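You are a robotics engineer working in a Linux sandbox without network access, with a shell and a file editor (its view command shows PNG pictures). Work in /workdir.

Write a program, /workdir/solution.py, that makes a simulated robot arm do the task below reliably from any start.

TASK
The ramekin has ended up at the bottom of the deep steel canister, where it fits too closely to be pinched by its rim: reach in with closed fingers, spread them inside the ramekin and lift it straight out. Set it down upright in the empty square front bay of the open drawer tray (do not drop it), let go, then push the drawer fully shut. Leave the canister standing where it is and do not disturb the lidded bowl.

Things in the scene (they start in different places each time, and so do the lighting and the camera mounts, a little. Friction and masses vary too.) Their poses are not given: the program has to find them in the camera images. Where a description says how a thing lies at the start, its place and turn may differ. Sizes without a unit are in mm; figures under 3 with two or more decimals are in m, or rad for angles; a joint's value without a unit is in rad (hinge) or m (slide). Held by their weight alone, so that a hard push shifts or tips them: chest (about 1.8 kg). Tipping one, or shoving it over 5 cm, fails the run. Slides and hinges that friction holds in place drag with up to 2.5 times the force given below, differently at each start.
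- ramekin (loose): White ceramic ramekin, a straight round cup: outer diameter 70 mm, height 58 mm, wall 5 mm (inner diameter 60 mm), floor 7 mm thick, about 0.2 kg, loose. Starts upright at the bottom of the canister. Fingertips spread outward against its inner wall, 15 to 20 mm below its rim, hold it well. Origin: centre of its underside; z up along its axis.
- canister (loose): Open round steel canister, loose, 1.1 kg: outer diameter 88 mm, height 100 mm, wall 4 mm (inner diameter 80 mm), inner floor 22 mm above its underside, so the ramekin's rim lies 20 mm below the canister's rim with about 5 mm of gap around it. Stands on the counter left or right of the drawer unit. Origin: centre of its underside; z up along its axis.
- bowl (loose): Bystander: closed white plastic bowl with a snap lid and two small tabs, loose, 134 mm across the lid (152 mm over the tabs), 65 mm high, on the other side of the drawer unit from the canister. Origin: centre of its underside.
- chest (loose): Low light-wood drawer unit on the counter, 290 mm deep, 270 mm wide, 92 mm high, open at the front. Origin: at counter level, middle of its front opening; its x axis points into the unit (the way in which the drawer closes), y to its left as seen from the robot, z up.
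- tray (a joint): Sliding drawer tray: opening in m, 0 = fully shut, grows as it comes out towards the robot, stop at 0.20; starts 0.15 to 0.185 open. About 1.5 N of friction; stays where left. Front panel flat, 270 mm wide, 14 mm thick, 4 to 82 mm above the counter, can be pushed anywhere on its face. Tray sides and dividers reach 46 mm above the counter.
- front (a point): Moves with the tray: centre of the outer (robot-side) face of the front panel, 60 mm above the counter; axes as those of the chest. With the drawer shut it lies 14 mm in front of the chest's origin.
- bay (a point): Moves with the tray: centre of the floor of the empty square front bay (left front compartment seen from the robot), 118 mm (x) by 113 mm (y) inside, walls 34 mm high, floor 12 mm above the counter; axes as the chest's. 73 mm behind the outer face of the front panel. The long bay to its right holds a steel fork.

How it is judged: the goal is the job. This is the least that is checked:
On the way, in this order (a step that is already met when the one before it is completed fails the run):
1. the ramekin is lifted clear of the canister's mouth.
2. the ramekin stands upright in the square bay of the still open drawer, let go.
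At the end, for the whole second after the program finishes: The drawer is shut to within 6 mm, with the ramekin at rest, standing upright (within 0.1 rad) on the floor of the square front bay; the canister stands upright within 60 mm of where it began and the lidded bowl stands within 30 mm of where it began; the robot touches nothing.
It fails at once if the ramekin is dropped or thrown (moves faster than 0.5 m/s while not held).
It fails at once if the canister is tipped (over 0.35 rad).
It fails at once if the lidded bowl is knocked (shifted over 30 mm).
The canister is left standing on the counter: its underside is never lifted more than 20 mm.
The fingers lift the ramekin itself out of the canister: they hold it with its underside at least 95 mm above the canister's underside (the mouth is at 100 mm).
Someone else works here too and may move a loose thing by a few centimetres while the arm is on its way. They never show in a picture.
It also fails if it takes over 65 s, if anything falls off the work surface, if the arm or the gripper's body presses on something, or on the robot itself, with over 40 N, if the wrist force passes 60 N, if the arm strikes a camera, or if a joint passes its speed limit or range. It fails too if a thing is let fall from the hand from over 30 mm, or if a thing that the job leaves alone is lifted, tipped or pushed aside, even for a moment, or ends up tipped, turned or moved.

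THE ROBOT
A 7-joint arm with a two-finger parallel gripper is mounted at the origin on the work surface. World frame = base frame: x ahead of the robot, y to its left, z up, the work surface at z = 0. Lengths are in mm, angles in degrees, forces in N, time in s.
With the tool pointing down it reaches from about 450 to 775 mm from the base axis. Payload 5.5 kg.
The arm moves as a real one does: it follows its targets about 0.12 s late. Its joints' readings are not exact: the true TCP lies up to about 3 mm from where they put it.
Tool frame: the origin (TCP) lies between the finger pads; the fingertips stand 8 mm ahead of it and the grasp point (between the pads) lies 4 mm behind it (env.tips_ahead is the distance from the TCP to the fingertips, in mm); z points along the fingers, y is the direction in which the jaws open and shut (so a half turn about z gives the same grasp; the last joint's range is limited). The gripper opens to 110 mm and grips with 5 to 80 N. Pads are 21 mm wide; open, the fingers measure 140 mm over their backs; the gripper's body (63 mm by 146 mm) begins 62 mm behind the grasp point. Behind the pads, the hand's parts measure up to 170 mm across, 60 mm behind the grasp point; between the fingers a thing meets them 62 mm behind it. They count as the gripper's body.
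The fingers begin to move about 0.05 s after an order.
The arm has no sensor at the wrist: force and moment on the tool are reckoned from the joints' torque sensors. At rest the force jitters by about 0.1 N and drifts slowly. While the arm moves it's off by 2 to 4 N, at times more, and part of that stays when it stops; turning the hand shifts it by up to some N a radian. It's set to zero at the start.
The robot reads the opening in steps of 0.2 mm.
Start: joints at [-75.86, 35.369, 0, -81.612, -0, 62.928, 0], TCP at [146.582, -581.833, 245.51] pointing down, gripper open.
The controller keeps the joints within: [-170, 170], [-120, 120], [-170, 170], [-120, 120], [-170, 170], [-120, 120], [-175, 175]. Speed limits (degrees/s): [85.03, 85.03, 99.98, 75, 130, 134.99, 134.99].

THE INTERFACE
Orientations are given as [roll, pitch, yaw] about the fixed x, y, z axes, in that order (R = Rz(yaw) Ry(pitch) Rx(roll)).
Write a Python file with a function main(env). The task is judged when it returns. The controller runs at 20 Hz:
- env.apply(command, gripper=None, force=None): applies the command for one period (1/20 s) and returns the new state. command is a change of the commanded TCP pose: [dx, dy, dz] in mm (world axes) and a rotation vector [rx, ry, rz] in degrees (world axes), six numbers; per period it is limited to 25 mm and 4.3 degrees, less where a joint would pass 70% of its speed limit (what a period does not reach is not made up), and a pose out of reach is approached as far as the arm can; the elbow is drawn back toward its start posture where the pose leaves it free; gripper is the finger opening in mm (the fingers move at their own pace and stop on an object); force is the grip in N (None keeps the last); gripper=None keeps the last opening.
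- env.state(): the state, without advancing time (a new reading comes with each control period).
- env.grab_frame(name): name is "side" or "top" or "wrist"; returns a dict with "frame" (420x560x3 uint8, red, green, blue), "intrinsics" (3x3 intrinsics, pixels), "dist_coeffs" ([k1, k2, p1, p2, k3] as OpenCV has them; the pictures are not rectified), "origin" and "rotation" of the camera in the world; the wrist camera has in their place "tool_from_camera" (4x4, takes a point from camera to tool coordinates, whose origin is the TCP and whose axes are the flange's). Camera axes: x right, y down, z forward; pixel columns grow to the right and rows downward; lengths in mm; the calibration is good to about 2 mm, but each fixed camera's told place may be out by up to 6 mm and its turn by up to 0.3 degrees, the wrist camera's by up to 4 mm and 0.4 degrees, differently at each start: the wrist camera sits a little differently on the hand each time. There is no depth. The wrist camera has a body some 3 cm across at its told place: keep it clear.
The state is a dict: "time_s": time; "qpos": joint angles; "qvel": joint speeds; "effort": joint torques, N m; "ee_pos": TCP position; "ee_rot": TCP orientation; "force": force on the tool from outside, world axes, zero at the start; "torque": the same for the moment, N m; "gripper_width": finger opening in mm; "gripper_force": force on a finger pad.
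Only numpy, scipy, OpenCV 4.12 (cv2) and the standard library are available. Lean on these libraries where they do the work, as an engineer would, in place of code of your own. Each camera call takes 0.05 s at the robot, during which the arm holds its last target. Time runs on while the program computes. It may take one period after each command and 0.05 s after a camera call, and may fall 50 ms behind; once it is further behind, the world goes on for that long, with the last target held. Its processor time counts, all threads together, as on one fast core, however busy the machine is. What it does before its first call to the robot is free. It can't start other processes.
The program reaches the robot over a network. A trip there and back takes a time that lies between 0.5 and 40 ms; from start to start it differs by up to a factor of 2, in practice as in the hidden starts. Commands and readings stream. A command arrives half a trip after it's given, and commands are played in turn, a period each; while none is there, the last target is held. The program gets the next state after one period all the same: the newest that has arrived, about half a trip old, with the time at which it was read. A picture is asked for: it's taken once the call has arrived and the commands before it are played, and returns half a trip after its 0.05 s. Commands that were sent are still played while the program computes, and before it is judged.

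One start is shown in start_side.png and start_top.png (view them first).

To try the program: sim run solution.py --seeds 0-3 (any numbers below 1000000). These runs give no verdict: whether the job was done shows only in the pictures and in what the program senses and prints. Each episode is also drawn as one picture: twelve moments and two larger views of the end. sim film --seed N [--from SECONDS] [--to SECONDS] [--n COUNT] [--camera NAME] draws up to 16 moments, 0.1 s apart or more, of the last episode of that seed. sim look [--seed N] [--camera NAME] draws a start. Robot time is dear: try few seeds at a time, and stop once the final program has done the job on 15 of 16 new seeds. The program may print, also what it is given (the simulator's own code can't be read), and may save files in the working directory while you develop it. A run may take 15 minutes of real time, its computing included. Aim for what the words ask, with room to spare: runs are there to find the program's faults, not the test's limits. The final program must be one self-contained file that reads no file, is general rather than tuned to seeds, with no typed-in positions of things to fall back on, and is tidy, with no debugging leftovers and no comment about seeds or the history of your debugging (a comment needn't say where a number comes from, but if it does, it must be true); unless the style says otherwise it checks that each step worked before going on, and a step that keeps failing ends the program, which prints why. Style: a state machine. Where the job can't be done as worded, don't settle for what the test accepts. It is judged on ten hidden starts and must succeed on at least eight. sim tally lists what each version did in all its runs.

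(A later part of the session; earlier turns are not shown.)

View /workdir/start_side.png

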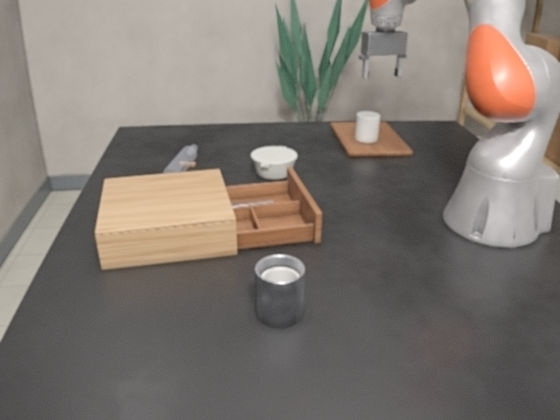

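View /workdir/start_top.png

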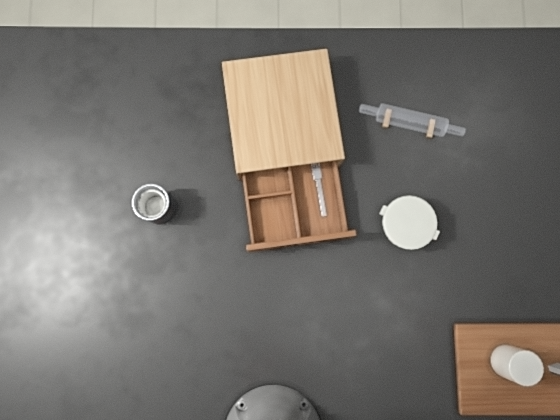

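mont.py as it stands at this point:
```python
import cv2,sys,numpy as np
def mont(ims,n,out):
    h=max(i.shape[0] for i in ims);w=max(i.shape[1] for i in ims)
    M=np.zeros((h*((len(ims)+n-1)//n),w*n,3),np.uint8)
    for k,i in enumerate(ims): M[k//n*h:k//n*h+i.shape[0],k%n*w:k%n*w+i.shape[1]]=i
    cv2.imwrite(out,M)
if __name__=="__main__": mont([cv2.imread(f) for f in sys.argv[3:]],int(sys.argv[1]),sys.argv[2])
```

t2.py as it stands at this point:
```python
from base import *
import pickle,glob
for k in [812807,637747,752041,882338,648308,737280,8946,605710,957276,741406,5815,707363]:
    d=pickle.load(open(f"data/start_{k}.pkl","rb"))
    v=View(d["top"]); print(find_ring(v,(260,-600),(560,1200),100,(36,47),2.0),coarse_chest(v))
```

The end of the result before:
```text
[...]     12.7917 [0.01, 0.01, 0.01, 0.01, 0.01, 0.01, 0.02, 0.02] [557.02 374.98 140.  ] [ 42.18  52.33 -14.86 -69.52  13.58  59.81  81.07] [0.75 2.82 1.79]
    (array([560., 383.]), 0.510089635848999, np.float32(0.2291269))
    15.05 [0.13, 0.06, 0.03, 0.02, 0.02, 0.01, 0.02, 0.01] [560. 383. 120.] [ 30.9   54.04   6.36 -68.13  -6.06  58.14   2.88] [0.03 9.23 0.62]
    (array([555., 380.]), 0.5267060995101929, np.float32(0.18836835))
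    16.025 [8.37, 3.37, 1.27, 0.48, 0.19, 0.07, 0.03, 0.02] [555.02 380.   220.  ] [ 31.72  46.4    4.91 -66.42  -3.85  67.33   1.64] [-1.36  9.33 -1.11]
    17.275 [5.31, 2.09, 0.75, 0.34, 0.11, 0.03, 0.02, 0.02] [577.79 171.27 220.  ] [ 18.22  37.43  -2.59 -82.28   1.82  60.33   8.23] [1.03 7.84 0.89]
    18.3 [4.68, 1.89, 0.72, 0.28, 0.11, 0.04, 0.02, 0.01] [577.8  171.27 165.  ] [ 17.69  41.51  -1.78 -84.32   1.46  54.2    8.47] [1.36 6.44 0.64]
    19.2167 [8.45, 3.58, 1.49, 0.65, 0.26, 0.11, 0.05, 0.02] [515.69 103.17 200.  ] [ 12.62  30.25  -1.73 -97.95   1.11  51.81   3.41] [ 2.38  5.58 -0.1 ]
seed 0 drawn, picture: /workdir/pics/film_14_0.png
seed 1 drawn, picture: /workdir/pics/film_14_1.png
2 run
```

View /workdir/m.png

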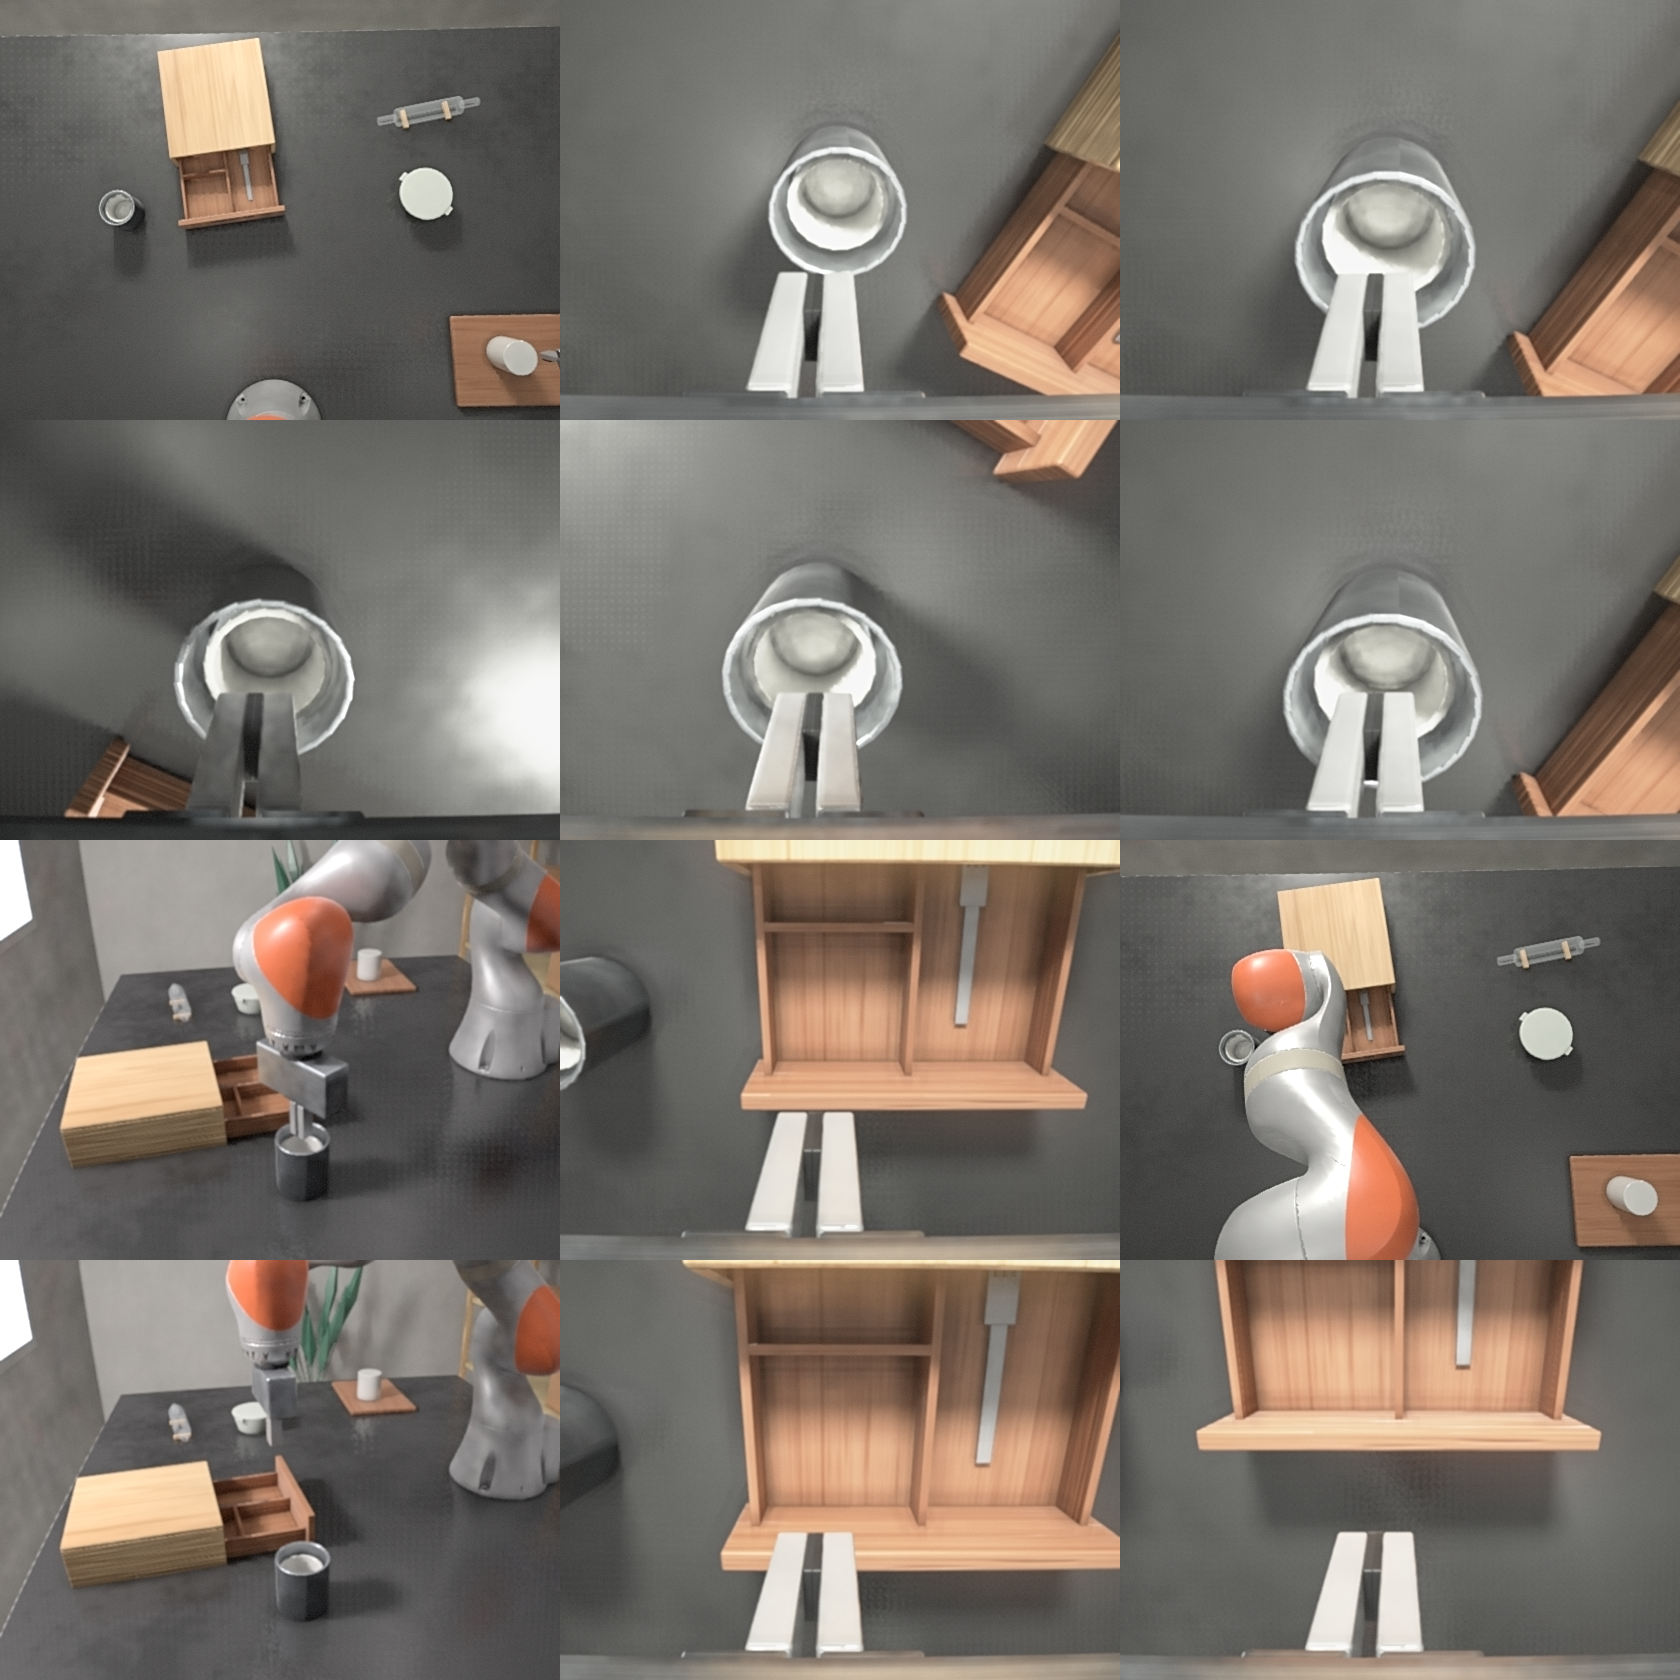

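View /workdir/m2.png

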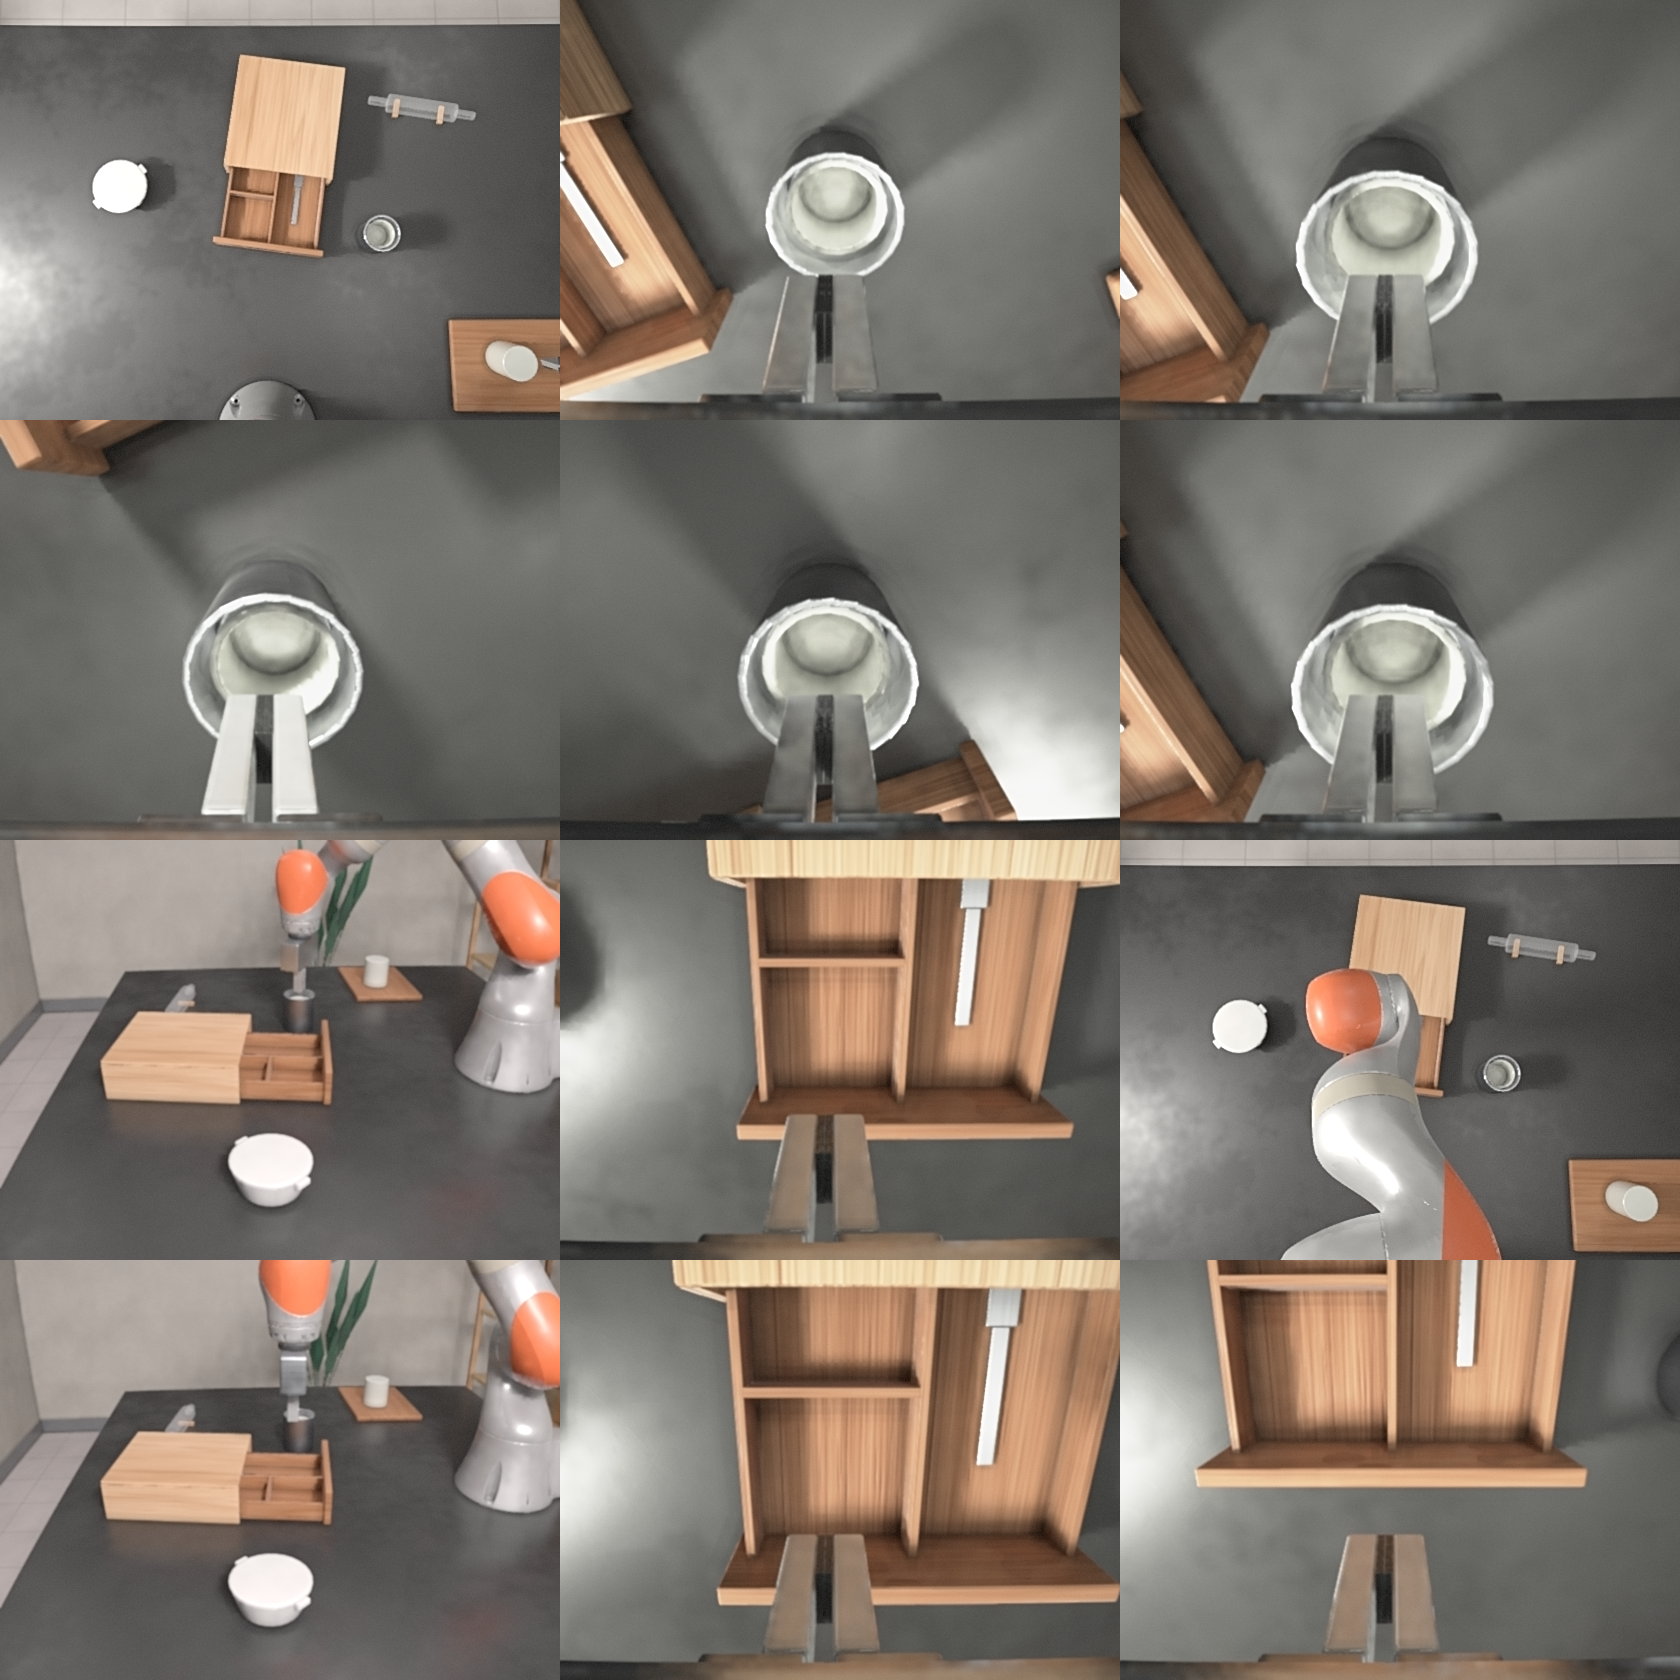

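```bash
cd /workdir; cat > solution.py <<'E'
"""Lift the ramekin out of the canister from inside, stand it in the drawer, shut the drawer.

The top camera finds things roughly; the wrist camera measures each of them again just
before it is touched. Units: mm, degrees, N, s. The state machine is the class Job.
"""
from collections import Counter, namedtuple
from enum import Enum, auto

import cv2
import numpy as np
from scipy import ndimage, optimize
from scipy.spatial.transform import Rotation

PERIOD = 0.05
UP = np.array([0.0, 0.0, 1.0])

# Shapes of the things.
CANISTER_RADIUS, CANISTER_HEIGHT, CANISTER_FLOOR = 44.0, 100.0, 22.0
RAMEKIN_RADIUS, RAMEKIN_HEIGHT = 35.0, 58.0
CHEST_DEPTH, CHEST_WIDTH, CHEST_HEIGHT = 290.0, 270.0, 92.0
PANEL_THICKNESS, PANEL_TOP = 14.0, 82.0
TRAY_WIDTH, TRAY_TOP, TRAY_TRAVEL = 244.0, 46.0, 200.0
BAY_SIZE, BAY_FLOOR = np.array([118.0, 113.0]), 12.0
BAY_FROM_FRONT = np.array([73.0, 59.5])

# The robot.
FINGER_HALF_WIDTH = 10.5
WRIST_TO_TCP = 275.0
NEAREST_REACH = 455.0

# How the job is done. Heights are those of the TCP.
TRAVEL_HEIGHT = 205.0
HOVER_HEIGHT = 140.0
PUSH_HEIGHT = 66.0
PUSH_RUN_UP = 18.0
GRIP_DEPTH = 18.0
GRIP_FORCE = 35.0
GRIP_OPENING = (18.0, 36.0)     # range of openings that mean the fingers are on the inner wall
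RAMEKIN_WEIGHT = (0.7, 5.0)     # range of loads that mean the ramekin alone is carried
MAX_CAMERA_BIAS = 9.0
SHUT_WITHIN = 2.5
MAX_FAILURES = 4


class StepFailed(Exception):
    """A step did not work; `resume` is the state to go on from (default: the same one)."""

    def __init__(self, reason, resume=None):
        super().__init__(reason)
        self.resume = resume


# ---------------------------------------------------------------- geometry

def rpy(angles):
    return Rotation.from_euler("xyz", angles, degrees=True)


def turn(angle):
    """Rotation matrix in the plane."""
    c, s = np.cos(np.radians(angle)), np.sin(np.radians(angle))
    return np.array([[c, -s], [s, c]])


def bearing(point):
    return np.degrees(np.arctan2(point[1], point[0]))


def hand_down(heading, lean=0.0):
    """Fingers down, camera on the side of `heading`, wrist leaning that way by `lean`."""
    return rpy([0, lean, heading]) * rpy([180, 0, 180])


Edge = namedtuple("Edge", "points normal height channel")


class Chest(namedtuple("Chest", "x y yaw opening")):
    """Pose of the chest and opening of its drawer."""

    def to_world(self, local):
        return np.asarray(local) @ turn(self.yaw).T + (self.x, self.y)

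    def from_front(self, offset):
        """A point given from the middle of the front panel's outer face."""
        return self.to_world(np.add(offset, (-PANEL_THICKNESS - self.opening, 0)))

    def edges(self):
        """Edges seen from above; the named channel falls along each edge's normal."""
        def edge(start, end, count, normal, height, channel):
            return Edge(self.to_world(np.linspace(start, end, count)),
                        turn(self.yaw) @ normal, height, channel)

        half, face = CHEST_WIDTH / 2, -PANEL_THICKNESS - self.opening
        edges = {
            "mouth": edge((0, 5 - half), (0, half - 5), 30, (-1, 0), CHEST_HEIGHT, "light"),
            "panel": edge((face, 5 - half), (face, half - 5), 40, (-1, 0), PANEL_TOP, "wood"),
        }
        for name, side in (("left", 1), ("right", -1)):
            y, tray_y, out = side * half, side * TRAY_WIDTH / 2, (0, side)
            edges["chest " + name] = edge((5, y), (CHEST_DEPTH - 5, y), 25, out, CHEST_HEIGHT, "wood")
            edges["panel " + name] = edge((face + 4, y), (face + 10, y), 4, out, PANEL_TOP, "wood")
            if self.opening > 80:
                edges["tray " + name] = edge((face + 45, tray_y), (-30, tray_y), 12, out, TRAY_TOP, "wood")
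        return edges


# ---------------------------------------------------------------- vision

class View:
    """A picture, as channels "light" and "wood" (NaN where hidden), and its camera's pose."""

    def __init__(self, shot, rotation, origin):
        self.K = np.array(shot["intrinsics"], float)
        self.distortion = np.array(shot["dist_coeffs"], float)
        self.rotation, self.origin = rotation, np.array(origin, float)
        red, green, blue = cv2.split(shot["frame"].astype(np.float32))
        self.channels = {"light": green, "wood": red - blue}

    def hide(self, points):
        """Blank out what lies behind the convex hull of some world points."""
        pixels, _ = cv2.projectPoints((points - self.origin) @ self.rotation,
                                      np.zeros(3), np.zeros(3), self.K, self.distortion)
        hull = cv2.convexHull(pixels.astype(np.int32))
        for image in self.channels.values():
            cv2.fillConvexPoly(image, hull, np.nan)


def top_view(shot):
    return View(shot, rpy(shot["rotation"]).as_matrix(), shot["origin"])


def wrist_view(shot, state, bias, holding):
    """View from the hand, less the fingers or the held ramekin; `bias` corrects the mount."""
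    tool, tcp = rpy(state["ee_rot"]), state["ee_pos"]
    mount = np.array(shot["tool_from_camera"])
    view = View(shot, tool.as_matrix() @ mount[:3, :3], tcp + tool.apply(mount[:3, 3] + bias))
    parts = [[(x, y, z) for x in (-17, 17) for y in (-23, 23) for z in (-60, 12)],
             [(x, y, -62) for x in (-36, 0) for y in (-75, 75)]]
    if holding:
        parts.append([(*xy, z) for xy in (RAMEKIN_RADIUS + 8) * spokes(24) for z in (-12, 52)])
    for part in parts:
        view.hide(tcp + tool.apply(part))
    return view


def spokes(count):
    angles = np.linspace(0, 2 * np.pi, count, endpoint=False)
    return np.column_stack([np.cos(angles), np.sin(angles)])


class Plan:
    """One channel of a view laid on a level plane: rows run along x, columns along y."""

    def __init__(self, view, channel, height, centre, half_size, step):
        self.corner, self.step = np.subtract(centre, half_size), step
        rows, columns = (2 * np.array(half_size) / step).astype(int)
        to_camera = view.rotation.T @ np.column_stack(
            [(0, step, 0), (step, 0, 0), np.append(self.corner, height) - view.origin])
        maps = cv2.initUndistortRectifyMap(view.K, view.distortion, np.linalg.inv(to_camera),
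                                           np.eye(3), (columns, rows), cv2.CV_32FC1)
        self.image = cv2.remap(view.channels[channel], *maps, cv2.INTER_LINEAR, borderValue=np.nan)

    def to_world(self, column_row):
        return self.corner + self.step * np.asarray(column_row)[..., ::-1]

    def sample(self, points):
        cells = np.moveaxis((points - self.corner) / self.step, -1, 0)
        return ndimage.map_coordinates(self.image, cells, order=1, cval=np.nan)

    def fall(self, points, across):
        """Drop in value from points - across to points + across; zero where hidden."""
        return np.nan_to_num(self.sample(points - across) - self.sample(points + across))

    def snap(self, points, normals, reach):
        """Slide points along their normals to the steepest fall; also says which found one."""
        normals = np.broadcast_to(normals, points.shape)[:, None]
        line = points[:, None] + np.arange(-reach, reach + 0.1, 0.25)[:, None] * normals
        falls = ndimage.gaussian_filter1d(self.fall(line, self.step * normals), 2, axis=1)
        best = falls.argmax(axis=1)
        found = (falls.max(axis=1) > 6) & (best > 0) & (best < line.shape[1] - 1)
        return line[np.arange(len(points)), best], found


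def spot_rim(plan, radius):
    """Centre of the place where the edges best run round a circle of this outer radius."""
    gx, gy = (np.nan_to_num(cv2.Sobel(plan.image, -1, dx, 1 - dx, scale=1 / 8)) for dx in (1, 0))
    power = gx ** 2 + gy ** 2 + 25
    size = int((radius + 3) / plan.step)
    y, x = np.mgrid[-size:size + 1, -size:size + 1] * plan.step
    band = np.abs(np.hypot(x, y) - (radius - 2)) <= 3 + plan.step
    band, doubled = band / band.sum(), 2 * np.arctan2(y, x)
    roundness = (cv2.filter2D((gx ** 2 - gy ** 2) / power, -1, band * np.cos(doubled))
                 + cv2.filter2D(2 * gx * gy / power, -1, band * np.sin(doubled)))
    _, score, _, cell = cv2.minMaxLoc(roundness)
    if score < 0.25:
        raise StepFailed(f"no rim of {2 * radius:.0f} mm in sight")
    return plan.to_world(cell)


def measure_rim(view, near, radius, height):
    """Centre of a bright level rim in a close view."""
    plan = Plan(view, "light", height, near, (130, 130), 1.0)
    circle, outward = np.append(spot_rim(plan, radius), radius), spokes(120)
    for reach in (4, 2):
        points, found = plan.snap(circle[:2] + circle[2] * outward, outward, reach)
        if found.mean() < 0.4:
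            raise StepFailed(f"too little of the {2 * radius:.0f} mm rim shows")
        fit = optimize.least_squares(
            lambda c: np.linalg.norm(points[found] - c[:2], axis=1) - c[2],
            circle, loss="cauchy", f_scale=0.5)
        circle = fit.x
    if abs(circle[2] - radius) > 2.5 or np.median(np.abs(fit.fun)) > 0.7:
        raise StepFailed(f"the rim in sight is not a level circle of {2 * radius:.0f} mm")
    return circle[:2]


def spot_chest(view):
    """Rough pose of the chest from above: its top is the big pale wooden rectangle."""
    light, wood = (Plan(view, channel, CHEST_HEIGHT, (700, 0), (400, 450), 2.0)
                   for channel in ("light", "wood"))
    level = np.nan_to_num(light.image).astype(np.uint8)
    wooden = np.nan_to_num(wood.image) > 35
    pale, _ = cv2.threshold(level[wooden], 0, 255, cv2.THRESH_OTSU)
    mask = cv2.morphologyEx((wooden & (level > pale)).astype(np.uint8), cv2.MORPH_OPEN, np.ones((25, 25)))
    for outline in cv2.findContours(mask, cv2.RETR_EXTERNAL, cv2.CHAIN_APPROX_SIMPLE)[0]:
        centre, size, angle = cv2.minAreaRect(light.to_world(outline[:, 0]).astype(np.float32))
        if np.allclose(sorted(size), (CHEST_WIDTH, CHEST_DEPTH), atol=35):
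            yaw = (angle + 45) % 90 - 45
            origin = centre - turn(yaw) @ (CHEST_DEPTH / 2, 0)
            break
    else:
        raise StepFailed("no chest in sight")

    def panel_contrast(chest):
        panel = chest.edges()["panel"]
        return wood.fall(panel.points, 6 * panel.normal).sum()

    return max((Chest(*origin, yaw, opening) for opening in np.arange(0, TRAY_TRAVEL + 10, 2)),
               key=panel_contrast)


def measure_chest(view, guess):
    """Fit the chest's edges to a close view; it may have been moved since `guess` was made."""
    plans = {key: Plan(view, *key, guess.from_front((100, 0)), (220, 220), 1.0)
             for key in {(edge.channel, edge.height) for edge in guess._replace(opening=TRAY_TRAVEL).edges().values()}}
    chest = search_chest(plans, guess)
    for reach in (12, 5, 3):
        matches = {name: plans[edge.channel, edge.height].snap(edge.points, edge.normal, reach)
                   for name, edge in chest.edges().items()}

        def misses(pose):
            edges = Chest(*pose).edges()
            return {name: ((points - edges[name].points) @ edges[name].normal)[found]
                    for name, (points, found) in matches.items()}

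        start = np.array(chest)
        chest = Chest(*optimize.least_squares(
            lambda pose: np.concatenate([*misses(pose).values(), 0.01 * (pose - start)]),
            start, loss="soft_l1", f_scale=0.5).x)
    fitting = {name: np.sum(np.abs(miss) < 3) for name, miss in misses(chest).items()}
    mouth, panel = fitting.pop("mouth"), fitting.pop("panel")
    if min(mouth, panel, sum(fitting.values())) < 8:
        raise StepFailed("the edges of the chest and drawer do not show")
    return chest


def search_chest(plans, guess):
    """The pose on a grid round the guess that has the most contrast across the edges."""
    shifts = np.mgrid[-60:61:5, -60:61:5].reshape(2, -1).T
    candidates = []
    for yaw in guess.yaw + np.arange(-12, 13, 3):
        chest = guess._replace(yaw=yaw)
        contrast = sum(
            plans[edge.channel, edge.height].fall(edge.points + shifts[:, None], 6 * edge.normal)
            .clip(-40, 40).sum(axis=1) for edge in chest.edges().values())
        x, y = shifts[contrast.argmax()] + (chest.x, chest.y)
        candidates.append((contrast.max(), chest._replace(x=x, y=y)))
    return max(candidates)[1]


# ---------------------------------------------------------------- motion

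class Arm:
    """Smooth and force-guarded moves; keeps account of the commanded pose."""

    def __init__(self, env):
        self.env = env
        self.state = env.state()
        self.adopt_pose()

    @property
    def position(self):
        return np.array(self.state["ee_pos"])

    def adopt_pose(self):
        """Take the measured pose for the commanded one: true at rest and out of contact."""
        self.target, self.attitude = self.position, rpy(self.state["ee_rot"])

    def step(self, target, attitude=None):
        attitude = self.attitude if attitude is None else attitude
        twist = (attitude * self.attitude.inv()).as_rotvec(degrees=True)
        self.state = self.env.apply(np.concatenate([target - self.target, twist]))
        self.target, self.attitude = np.array(target), attitude

    def hold(self, seconds, gripper=None, force=None):
        """Stay put; returns the mean force on the tool."""
        forces = []
        for _ in range(round(seconds / PERIOD)):
            self.state = self.env.apply(np.zeros(6), gripper=gripper, force=force)
            forces.append(self.state["force"])
        return np.mean(forces, axis=0)

    def follow(self, path, attitude, speed, stop=None):
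        """Ease along path(0..1) and settle. Returns False if stop() cut the move short."""
        first = self.attitude
        twist = np.zeros(3) if attitude is None else (attitude * first.inv()).as_rotvec(degrees=True)
        length = np.linalg.norm(np.diff([path(s) for s in np.linspace(0, 1, 9)], axis=0), axis=1).sum()
        seconds = max(length / speed, np.linalg.norm(twist) / 48, np.sqrt(length / 200), PERIOD)
        for phase in np.linspace(0, np.pi, int(seconds / PERIOD) + 2)[1:]:
            share = (1 - np.cos(phase)) / 2
            self.step(path(share), Rotation.from_rotvec(share * twist, degrees=True) * first)
            if stop is not None and stop():
                self.step(self.position)
                return False
        self.hold(0.3)
        return True

    def move(self, goal, attitude=None, speed=150, stop=None):
        """Move in a straight line."""
        start = self.target
        return self.follow(lambda s: start + s * (goal - start), attitude, speed, stop)

    def move_to_height(self, height, speed=100, stop=None):
        return self.move(np.append(self.target[:2], height), speed=speed, stop=stop)

    def travel(self, xy, height, attitude, speed=230):
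        """Move through free space in an arc about the base, and check the arrival."""
        goal = np.append(xy, height)
        start, end = (np.array([np.hypot(*p[:2]), bearing(p), p[2]]) for p in (self.target, goal))

        def arc(share):
            radius, angle, z = start + share * (end - start)
            return np.append(turn(angle) @ (radius, 0), z)

        self.follow(arc, attitude, speed)
        for _ in range(3):
            askew = np.degrees((attitude * rpy(self.state["ee_rot"]).inv()).magnitude())
            if np.linalg.norm(self.position - goal) < 1 and askew < 0.5:
                return
            self.hold(0.2)
            self.adopt_pose()
            self.move(goal, attitude)
        self.adopt_pose()
        raise StepFailed(f"the arm cannot reach {goal.round()}")

    def resistance_over(self, limit, direction):
        """A test for the force against `direction` having grown by `limit` from now."""
        rest = self.hold(0.15)
        return lambda: (rest - self.state["force"]) @ direction > limit

    def creep(self, direction, distance, limit, speed):
        """Advance slowly until the resistance rises by `limit` within 5 mm; True if it did."""
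        resistance = [-self.state["force"] @ direction]
        stride = speed * PERIOD
        for _ in range(int(distance / stride)):
            self.step(self.target + stride * direction)
            resistance.append(-self.state["force"] @ direction)
            if resistance[-1] - np.median(resistance[-int(10 / stride):]) > limit:
                self.step(self.position)
                self.hold(0.25)
                return True
        return False


def lean_to_reach(xy):
    """How far the wrist must lean outward for the fingers to get this near the base."""
    return np.degrees(np.arcsin(np.clip((NEAREST_REACH - np.hypot(*xy)) / WRIST_TO_TCP, 0, 0.4)))


# ---------------------------------------------------------------- the job

class State(Enum):
    SURVEY = auto()
    APPROACH = auto()
    ALIGN = auto()
    REACH_IN = auto()
    SPREAD = auto()
    LIFT = auto()
    BACK_OUT = auto()
    CARRY = auto()
    SET_DOWN = auto()
    LET_GO = auto()
    CHECK_PLACED = auto()
    PUSH = auto()
    CHECK_SHUT = auto()
    DONE = auto()


class Job:
    """Each state is the method of the same name: it returns the next state or raises StepFailed."""

    def __init__(self, env):
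        self.env, self.arm = env, Arm(env)
        self.canister = self.chest = None
        self.camera_bias = np.zeros(3)
        self.empty_hand_force = None
        self.hang = RAMEKIN_HEIGHT - GRIP_DEPTH + env.tips_ahead   # TCP above the ramekin's underside

    def run(self):
        state, failures = State.SURVEY, Counter()
        while state is not State.DONE:
            try:
                state = getattr(self, state.name.lower())()
            except StepFailed as failure:
                failures[state] += 1
                if failures[state] == MAX_FAILURES:
                    print(f"Giving up: {state.name} failed {MAX_FAILURES} times: {failure}")
                    return
                print(f"{state.name} failed, trying again: {failure}")
                state = failure.resume or state
        print("Done: the ramekin is in its bay and the drawer is shut.")

    def look(self, holding=False):
        shot = self.env.grab_frame("wrist")
        return wrist_view(shot, self.env.state(), self.camera_bias, holding)

    def sight_canister(self, height, heading):
        """Go over the canister and measure it anew; returns the change in its place."""
        before = self.canister
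        self.arm.travel(before, height, hand_down(heading))
        self.canister = measure_rim(self.look(), before, CANISTER_RADIUS, CANISTER_HEIGHT)
        return self.canister - before

    def sight_chest(self, holding=False):
        """Go over the drawer and measure it until it is found where expected; returns the view."""
        for _ in range(3):
            before = self.chest
            spot = before.to_world((-50 - 0.25 * before.opening, 0))
            self.arm.travel(spot, TRAVEL_HEIGHT, hand_down(before.yaw), speed=170)
            view = self.look(holding)
            self.chest = measure_chest(view, before)
            if np.linalg.norm(self.chest.from_front((0, 0)) - before.from_front((0, 0))) < 5:
                return view
        raise StepFailed("the chest does not stay in one place")

    @property
    def side_heading(self):
        """A quarter turn from the chest's heading, the way that suits the last joint."""
        return self.chest.yaw + np.copysign(90, self.canister[1])

    def survey(self):
        view = top_view(self.env.grab_frame("top"))
        self.chest = spot_chest(view)
        within_reach = Plan(view, "light", CANISTER_HEIGHT, (530, 0), (290, 620), 2.0)
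        self.canister = spot_rim(within_reach, CANISTER_RADIUS)
        self.arm.hold(PERIOD, gripper=0, force=GRIP_FORCE)
        return State.APPROACH

    def approach(self):
        self.sight_canister(TRAVEL_HEIGHT, bearing(self.canister))
        return State.ALIGN

    def align(self):
        """Centre on the canister. The camera's error turns with the hand, so two headings reveal it."""
        self.camera_bias = np.zeros(3)
        first, second = self.side_heading, self.chest.yaw
        self.sight_canister(HOVER_HEIGHT, first)
        if np.linalg.norm(self.sight_canister(HOVER_HEIGHT, first)) > 1.5:
            raise StepFailed("the canister has moved")
        shift = self.sight_canister(HOVER_HEIGHT, second)
        before, after = (hand_down(heading).as_matrix()[:2, :2] for heading in (first, second))
        bias = np.linalg.solve(before - after, shift)
        if np.linalg.norm(bias) > MAX_CAMERA_BIAS:
            raise StepFailed("the canister has moved")
        self.camera_bias = np.append(bias, 0)
        self.canister = self.canister + after @ bias
        if np.linalg.norm(self.sight_canister(HOVER_HEIGHT, second)) > 1.5:
            raise StepFailed("the canister has moved")
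        return State.REACH_IN

    def reach_in(self):
        arm = self.arm
        if arm.state["gripper_width"] > 3:
            raise StepFailed("the fingers are not closed", State.BACK_OUT)
        goal = np.append(self.canister, CANISTER_FLOOR + self.hang)
        if not arm.move(goal, speed=35, stop=arm.resistance_over(7, -UP)):
            raise StepFailed("the fingers met something on the way in", State.BACK_OUT)
        self.empty_hand_force = arm.hold(0.2)
        return State.SPREAD

    def spread(self):
        arm = self.arm
        for opening in np.arange(2, GRIP_OPENING[1], 2):
            arm.hold(PERIOD, gripper=opening, force=GRIP_FORCE / 3)
        arm.hold(0.5, gripper=GRIP_OPENING[1] + 12, force=GRIP_FORCE)
        if not self.fingers_on_wall():
            raise StepFailed(f"the fingers stopped at {arm.state['gripper_width']:.0f} mm", State.BACK_OUT)
        return State.LIFT

    def fingers_on_wall(self):
        return GRIP_OPENING[0] < self.arm.state["gripper_width"] < GRIP_OPENING[1]

    def lift(self):
        arm = self.arm
        snagged = arm.resistance_over(8, UP)
        clear = arm.move_to_height(CANISTER_HEIGHT + self.hang + 15, speed=35, stop=snagged)
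        load = (self.empty_hand_force - arm.hold(0.2)) @ UP
        if not (clear and self.fingers_on_wall() and RAMEKIN_WEIGHT[0] < load < RAMEKIN_WEIGHT[1]):
            arm.move_to_height(CANISTER_FLOOR + self.hang, speed=30, stop=arm.resistance_over(18, -UP))
            raise StepFailed(f"the ramekin did not come out freely (load {load:.1f} N)", State.BACK_OUT)
        arm.move_to_height(TRAVEL_HEIGHT)
        return State.CARRY

    def back_out(self):
        self.arm.hold(0.8, gripper=0)
        self.arm.move_to_height(TRAVEL_HEIGHT)
        return State.APPROACH

    def carry(self):
        self.sight_chest(holding=True)
        if not self.fingers_on_wall():
            raise StepFailed("the ramekin is no longer on the fingers")
        self.arm.travel(self.chest.from_front(BAY_FROM_FRONT), CHEST_HEIGHT + self.hang + 15,
                        hand_down(self.chest.yaw), speed=100)
        return State.SET_DOWN

    def set_down(self):
        arm, standing = self.arm, BAY_FLOOR + self.hang
        if not (arm.move_to_height(standing + 7, speed=50, stop=arm.resistance_over(7, -UP))
                and arm.creep(-UP, distance=15, limit=3, speed=6)):
            height = arm.position[2] - standing
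            arm.move_to_height(TRAVEL_HEIGHT)
            raise StepFailed(f"no proper touchdown, {height:.0f} mm above the bay's floor", State.CARRY)
        return State.LET_GO

    def let_go(self):
        arm = self.arm
        arm.hold(0.8, gripper=0, force=GRIP_FORCE / 3)
        if arm.state["gripper_width"] > 3:
            raise StepFailed("the fingers do not close")
        arm.move_to_height(HOVER_HEIGHT)
        return State.CHECK_PLACED

    def check_placed(self):
        view = self.sight_chest()
        bay = self.chest.from_front(BAY_FROM_FRONT)
        ramekin = measure_rim(view, bay, RAMEKIN_RADIUS, BAY_FLOOR + RAMEKIN_HEIGHT)
        if np.any(np.abs((ramekin - bay) @ turn(self.chest.yaw)) > BAY_SIZE / 2 - RAMEKIN_RADIUS + 3):
            raise StepFailed("the ramekin is not in the square bay")
        return State.PUSH

    def push(self):
        """Push the panel with the closed fingers, the last part slowly, until the stop is felt."""
        arm, chest = self.arm, self.chest
        inward = np.append(turn(chest.yaw)[:, 0], 0)
        start = chest.from_front((-FINGER_HALF_WIDTH - PUSH_RUN_UP, 0))
        nearly_shut = chest._replace(opening=12).from_front((-FINGER_HALF_WIDTH, 0))
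        arm.travel(start, PANEL_TOP + 35, hand_down(chest.yaw, lean_to_reach(start)))
        free = (arm.move_to_height(PUSH_HEIGHT, speed=45, stop=arm.resistance_over(8, -UP))
                and arm.move(np.append(nearly_shut, PUSH_HEIGHT), hand_down(chest.yaw),
                             speed=45, stop=arm.resistance_over(15, inward)))
        if free:
            arm.creep(inward, distance=16, limit=3, speed=8)
        arm.move(arm.target - 12 * inward)
        arm.move_to_height(HOVER_HEIGHT)
        if not free:
            raise StepFailed("something is in the way of the push", State.CHECK_SHUT)
        return State.CHECK_SHUT

    def check_shut(self):
        self.chest = self.chest._replace(opening=0)
        self.sight_chest()
        if self.chest.opening > SHUT_WITHIN:
            raise StepFailed(f"the drawer is still {self.chest.opening:.0f} mm open", State.PUSH)
        return State.DONE


def main(env):
    Job(env).run()
E
cat > t3.py <<'E'
from solution import *
import pickle,time
from mont import mont
np.set_printoptions(precision=2,suppress=True)
for k in [812807,637747,752041,882338,648308,737280,8946,605710,957276,741406,5815,707363]:
    d=pickle.load(open(f"data/start_{k}.pkl","rb")); v=top_view(d["top"])
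    print(np.array(spot_chest(v)),spot_rim(Plan(v, "light", CANISTER_HEIGHT, (530, 0), (290, 620), 2.0),44))
ims=[]
for k in (812807,637747):
    r=pickle.load(open(f"data/ex_{k}.pkl","rb"))
    g=spot_chest(top_view(r[0][1]))
    for n,f,s in r[1:6]: print(measure_rim(wrist_view(f,s,0,False),s["ee_pos"][:2],44,100))
    n,f,s=r[7]
    for hold in (False,True):
        v=wrist_view(f,s,0,hold);t=time.time();c=measure_chest(v,g._replace(x=g.x+30*hold,y=g.y-35*hold));print(np.array(c),time.time()-t)
    for z in (46,82):
        p=Plan(v,"light",z,c.from_front((90,0)),(130,160),0.4);im=cv2.cvtColor(np.nan_to_num(p.image).astype(np.uint8),8)
        P=[e.points for e in c.edges().values() if e.height==z]
        if z==46:P.append([c.from_front(BAY_FROM_FRONT+BAY_SIZE/2*(a,b)) for a in(-1,0,1) for b in(-1,0,1)])
        for q in np.vstack(P): cv2.circle(im,tuple(((q-p.corner)/p.step).round().astype(int)[::-1].tolist()),2,(0,0,255),-1)
        ims.append(im[::-1,::-1])
mont(ims,2,"m.png")
E
python3 t3.py
```

View /workdir/m.png

```text
[639.24 -27.05  -7.98 180.  ] [ 484. -276.]
[695.64 124.83   7.13 164.  ] [552. 386.]
[662.2    1.38  -6.44 176.  ] [ 468. -262.]
[676.81  72.21   1.11 158.  ] [ 572. -356.]
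[692.51 -66.62  -6.95 174.  ] [448. 394.]
[693.46  18.87  -3.62 156.  ] [466. 412.]
[649.91  74.94  -1.68 186.  ] [438. 316.]
[605.7   11.43  -4.13 162.  ] [508. 324.]
[715.95   6.21   4.33 186.  ] [442. 228.]
[701.25  49.8    4.24 180.  ] [ 464. -324.]
[ 620.56 -119.16   -5.71  168.  ] [ 586. -394.]
[623.65  46.22  -7.41 158.  ] [ 384. -394.]
[ 480.63 -277.91]
[ 480.17 -278.05]
[ 481.98 -281.04]
[ 483.01 -276.74]
[ 479.97 -278.07]
Traceback (most recent call last):
  File "/workdir/t3.py", line 15, in <module>
    v=wrist_view(f,s,0,hold);t=time.time();c=measure_chest(v,g._replace(x=g.x+30*hold,y=g.y-35*hold));print(np.array(c),time.time()-t)
                                             ~~~~~~~~~~~~~^^^^^^^^^^^^^^^^^^^^^^^^^^^^^^^^^^^^^^^^^^^
  File "/workdir/solution.py", line 257, in measure_chest
    chest = Chest(*optimize.least_squares(
                   ~~~~~~~~~~~~~~~~~~~~~~^
  File "/workdir/solution.py", line 258, in <lambda>
    lambda pose: np.concatenate([*misses(pose).values(), 0.01 * (pose - start)]),
                                  ~~~~~~^^^^^^
  File "/workdir/solution.py", line 253, in misses
    return {name: ((points - edges[name].points) @ edges[name].normal)[found]
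                             ~~~~~^^^^^^
KeyError: 'tray left'
```

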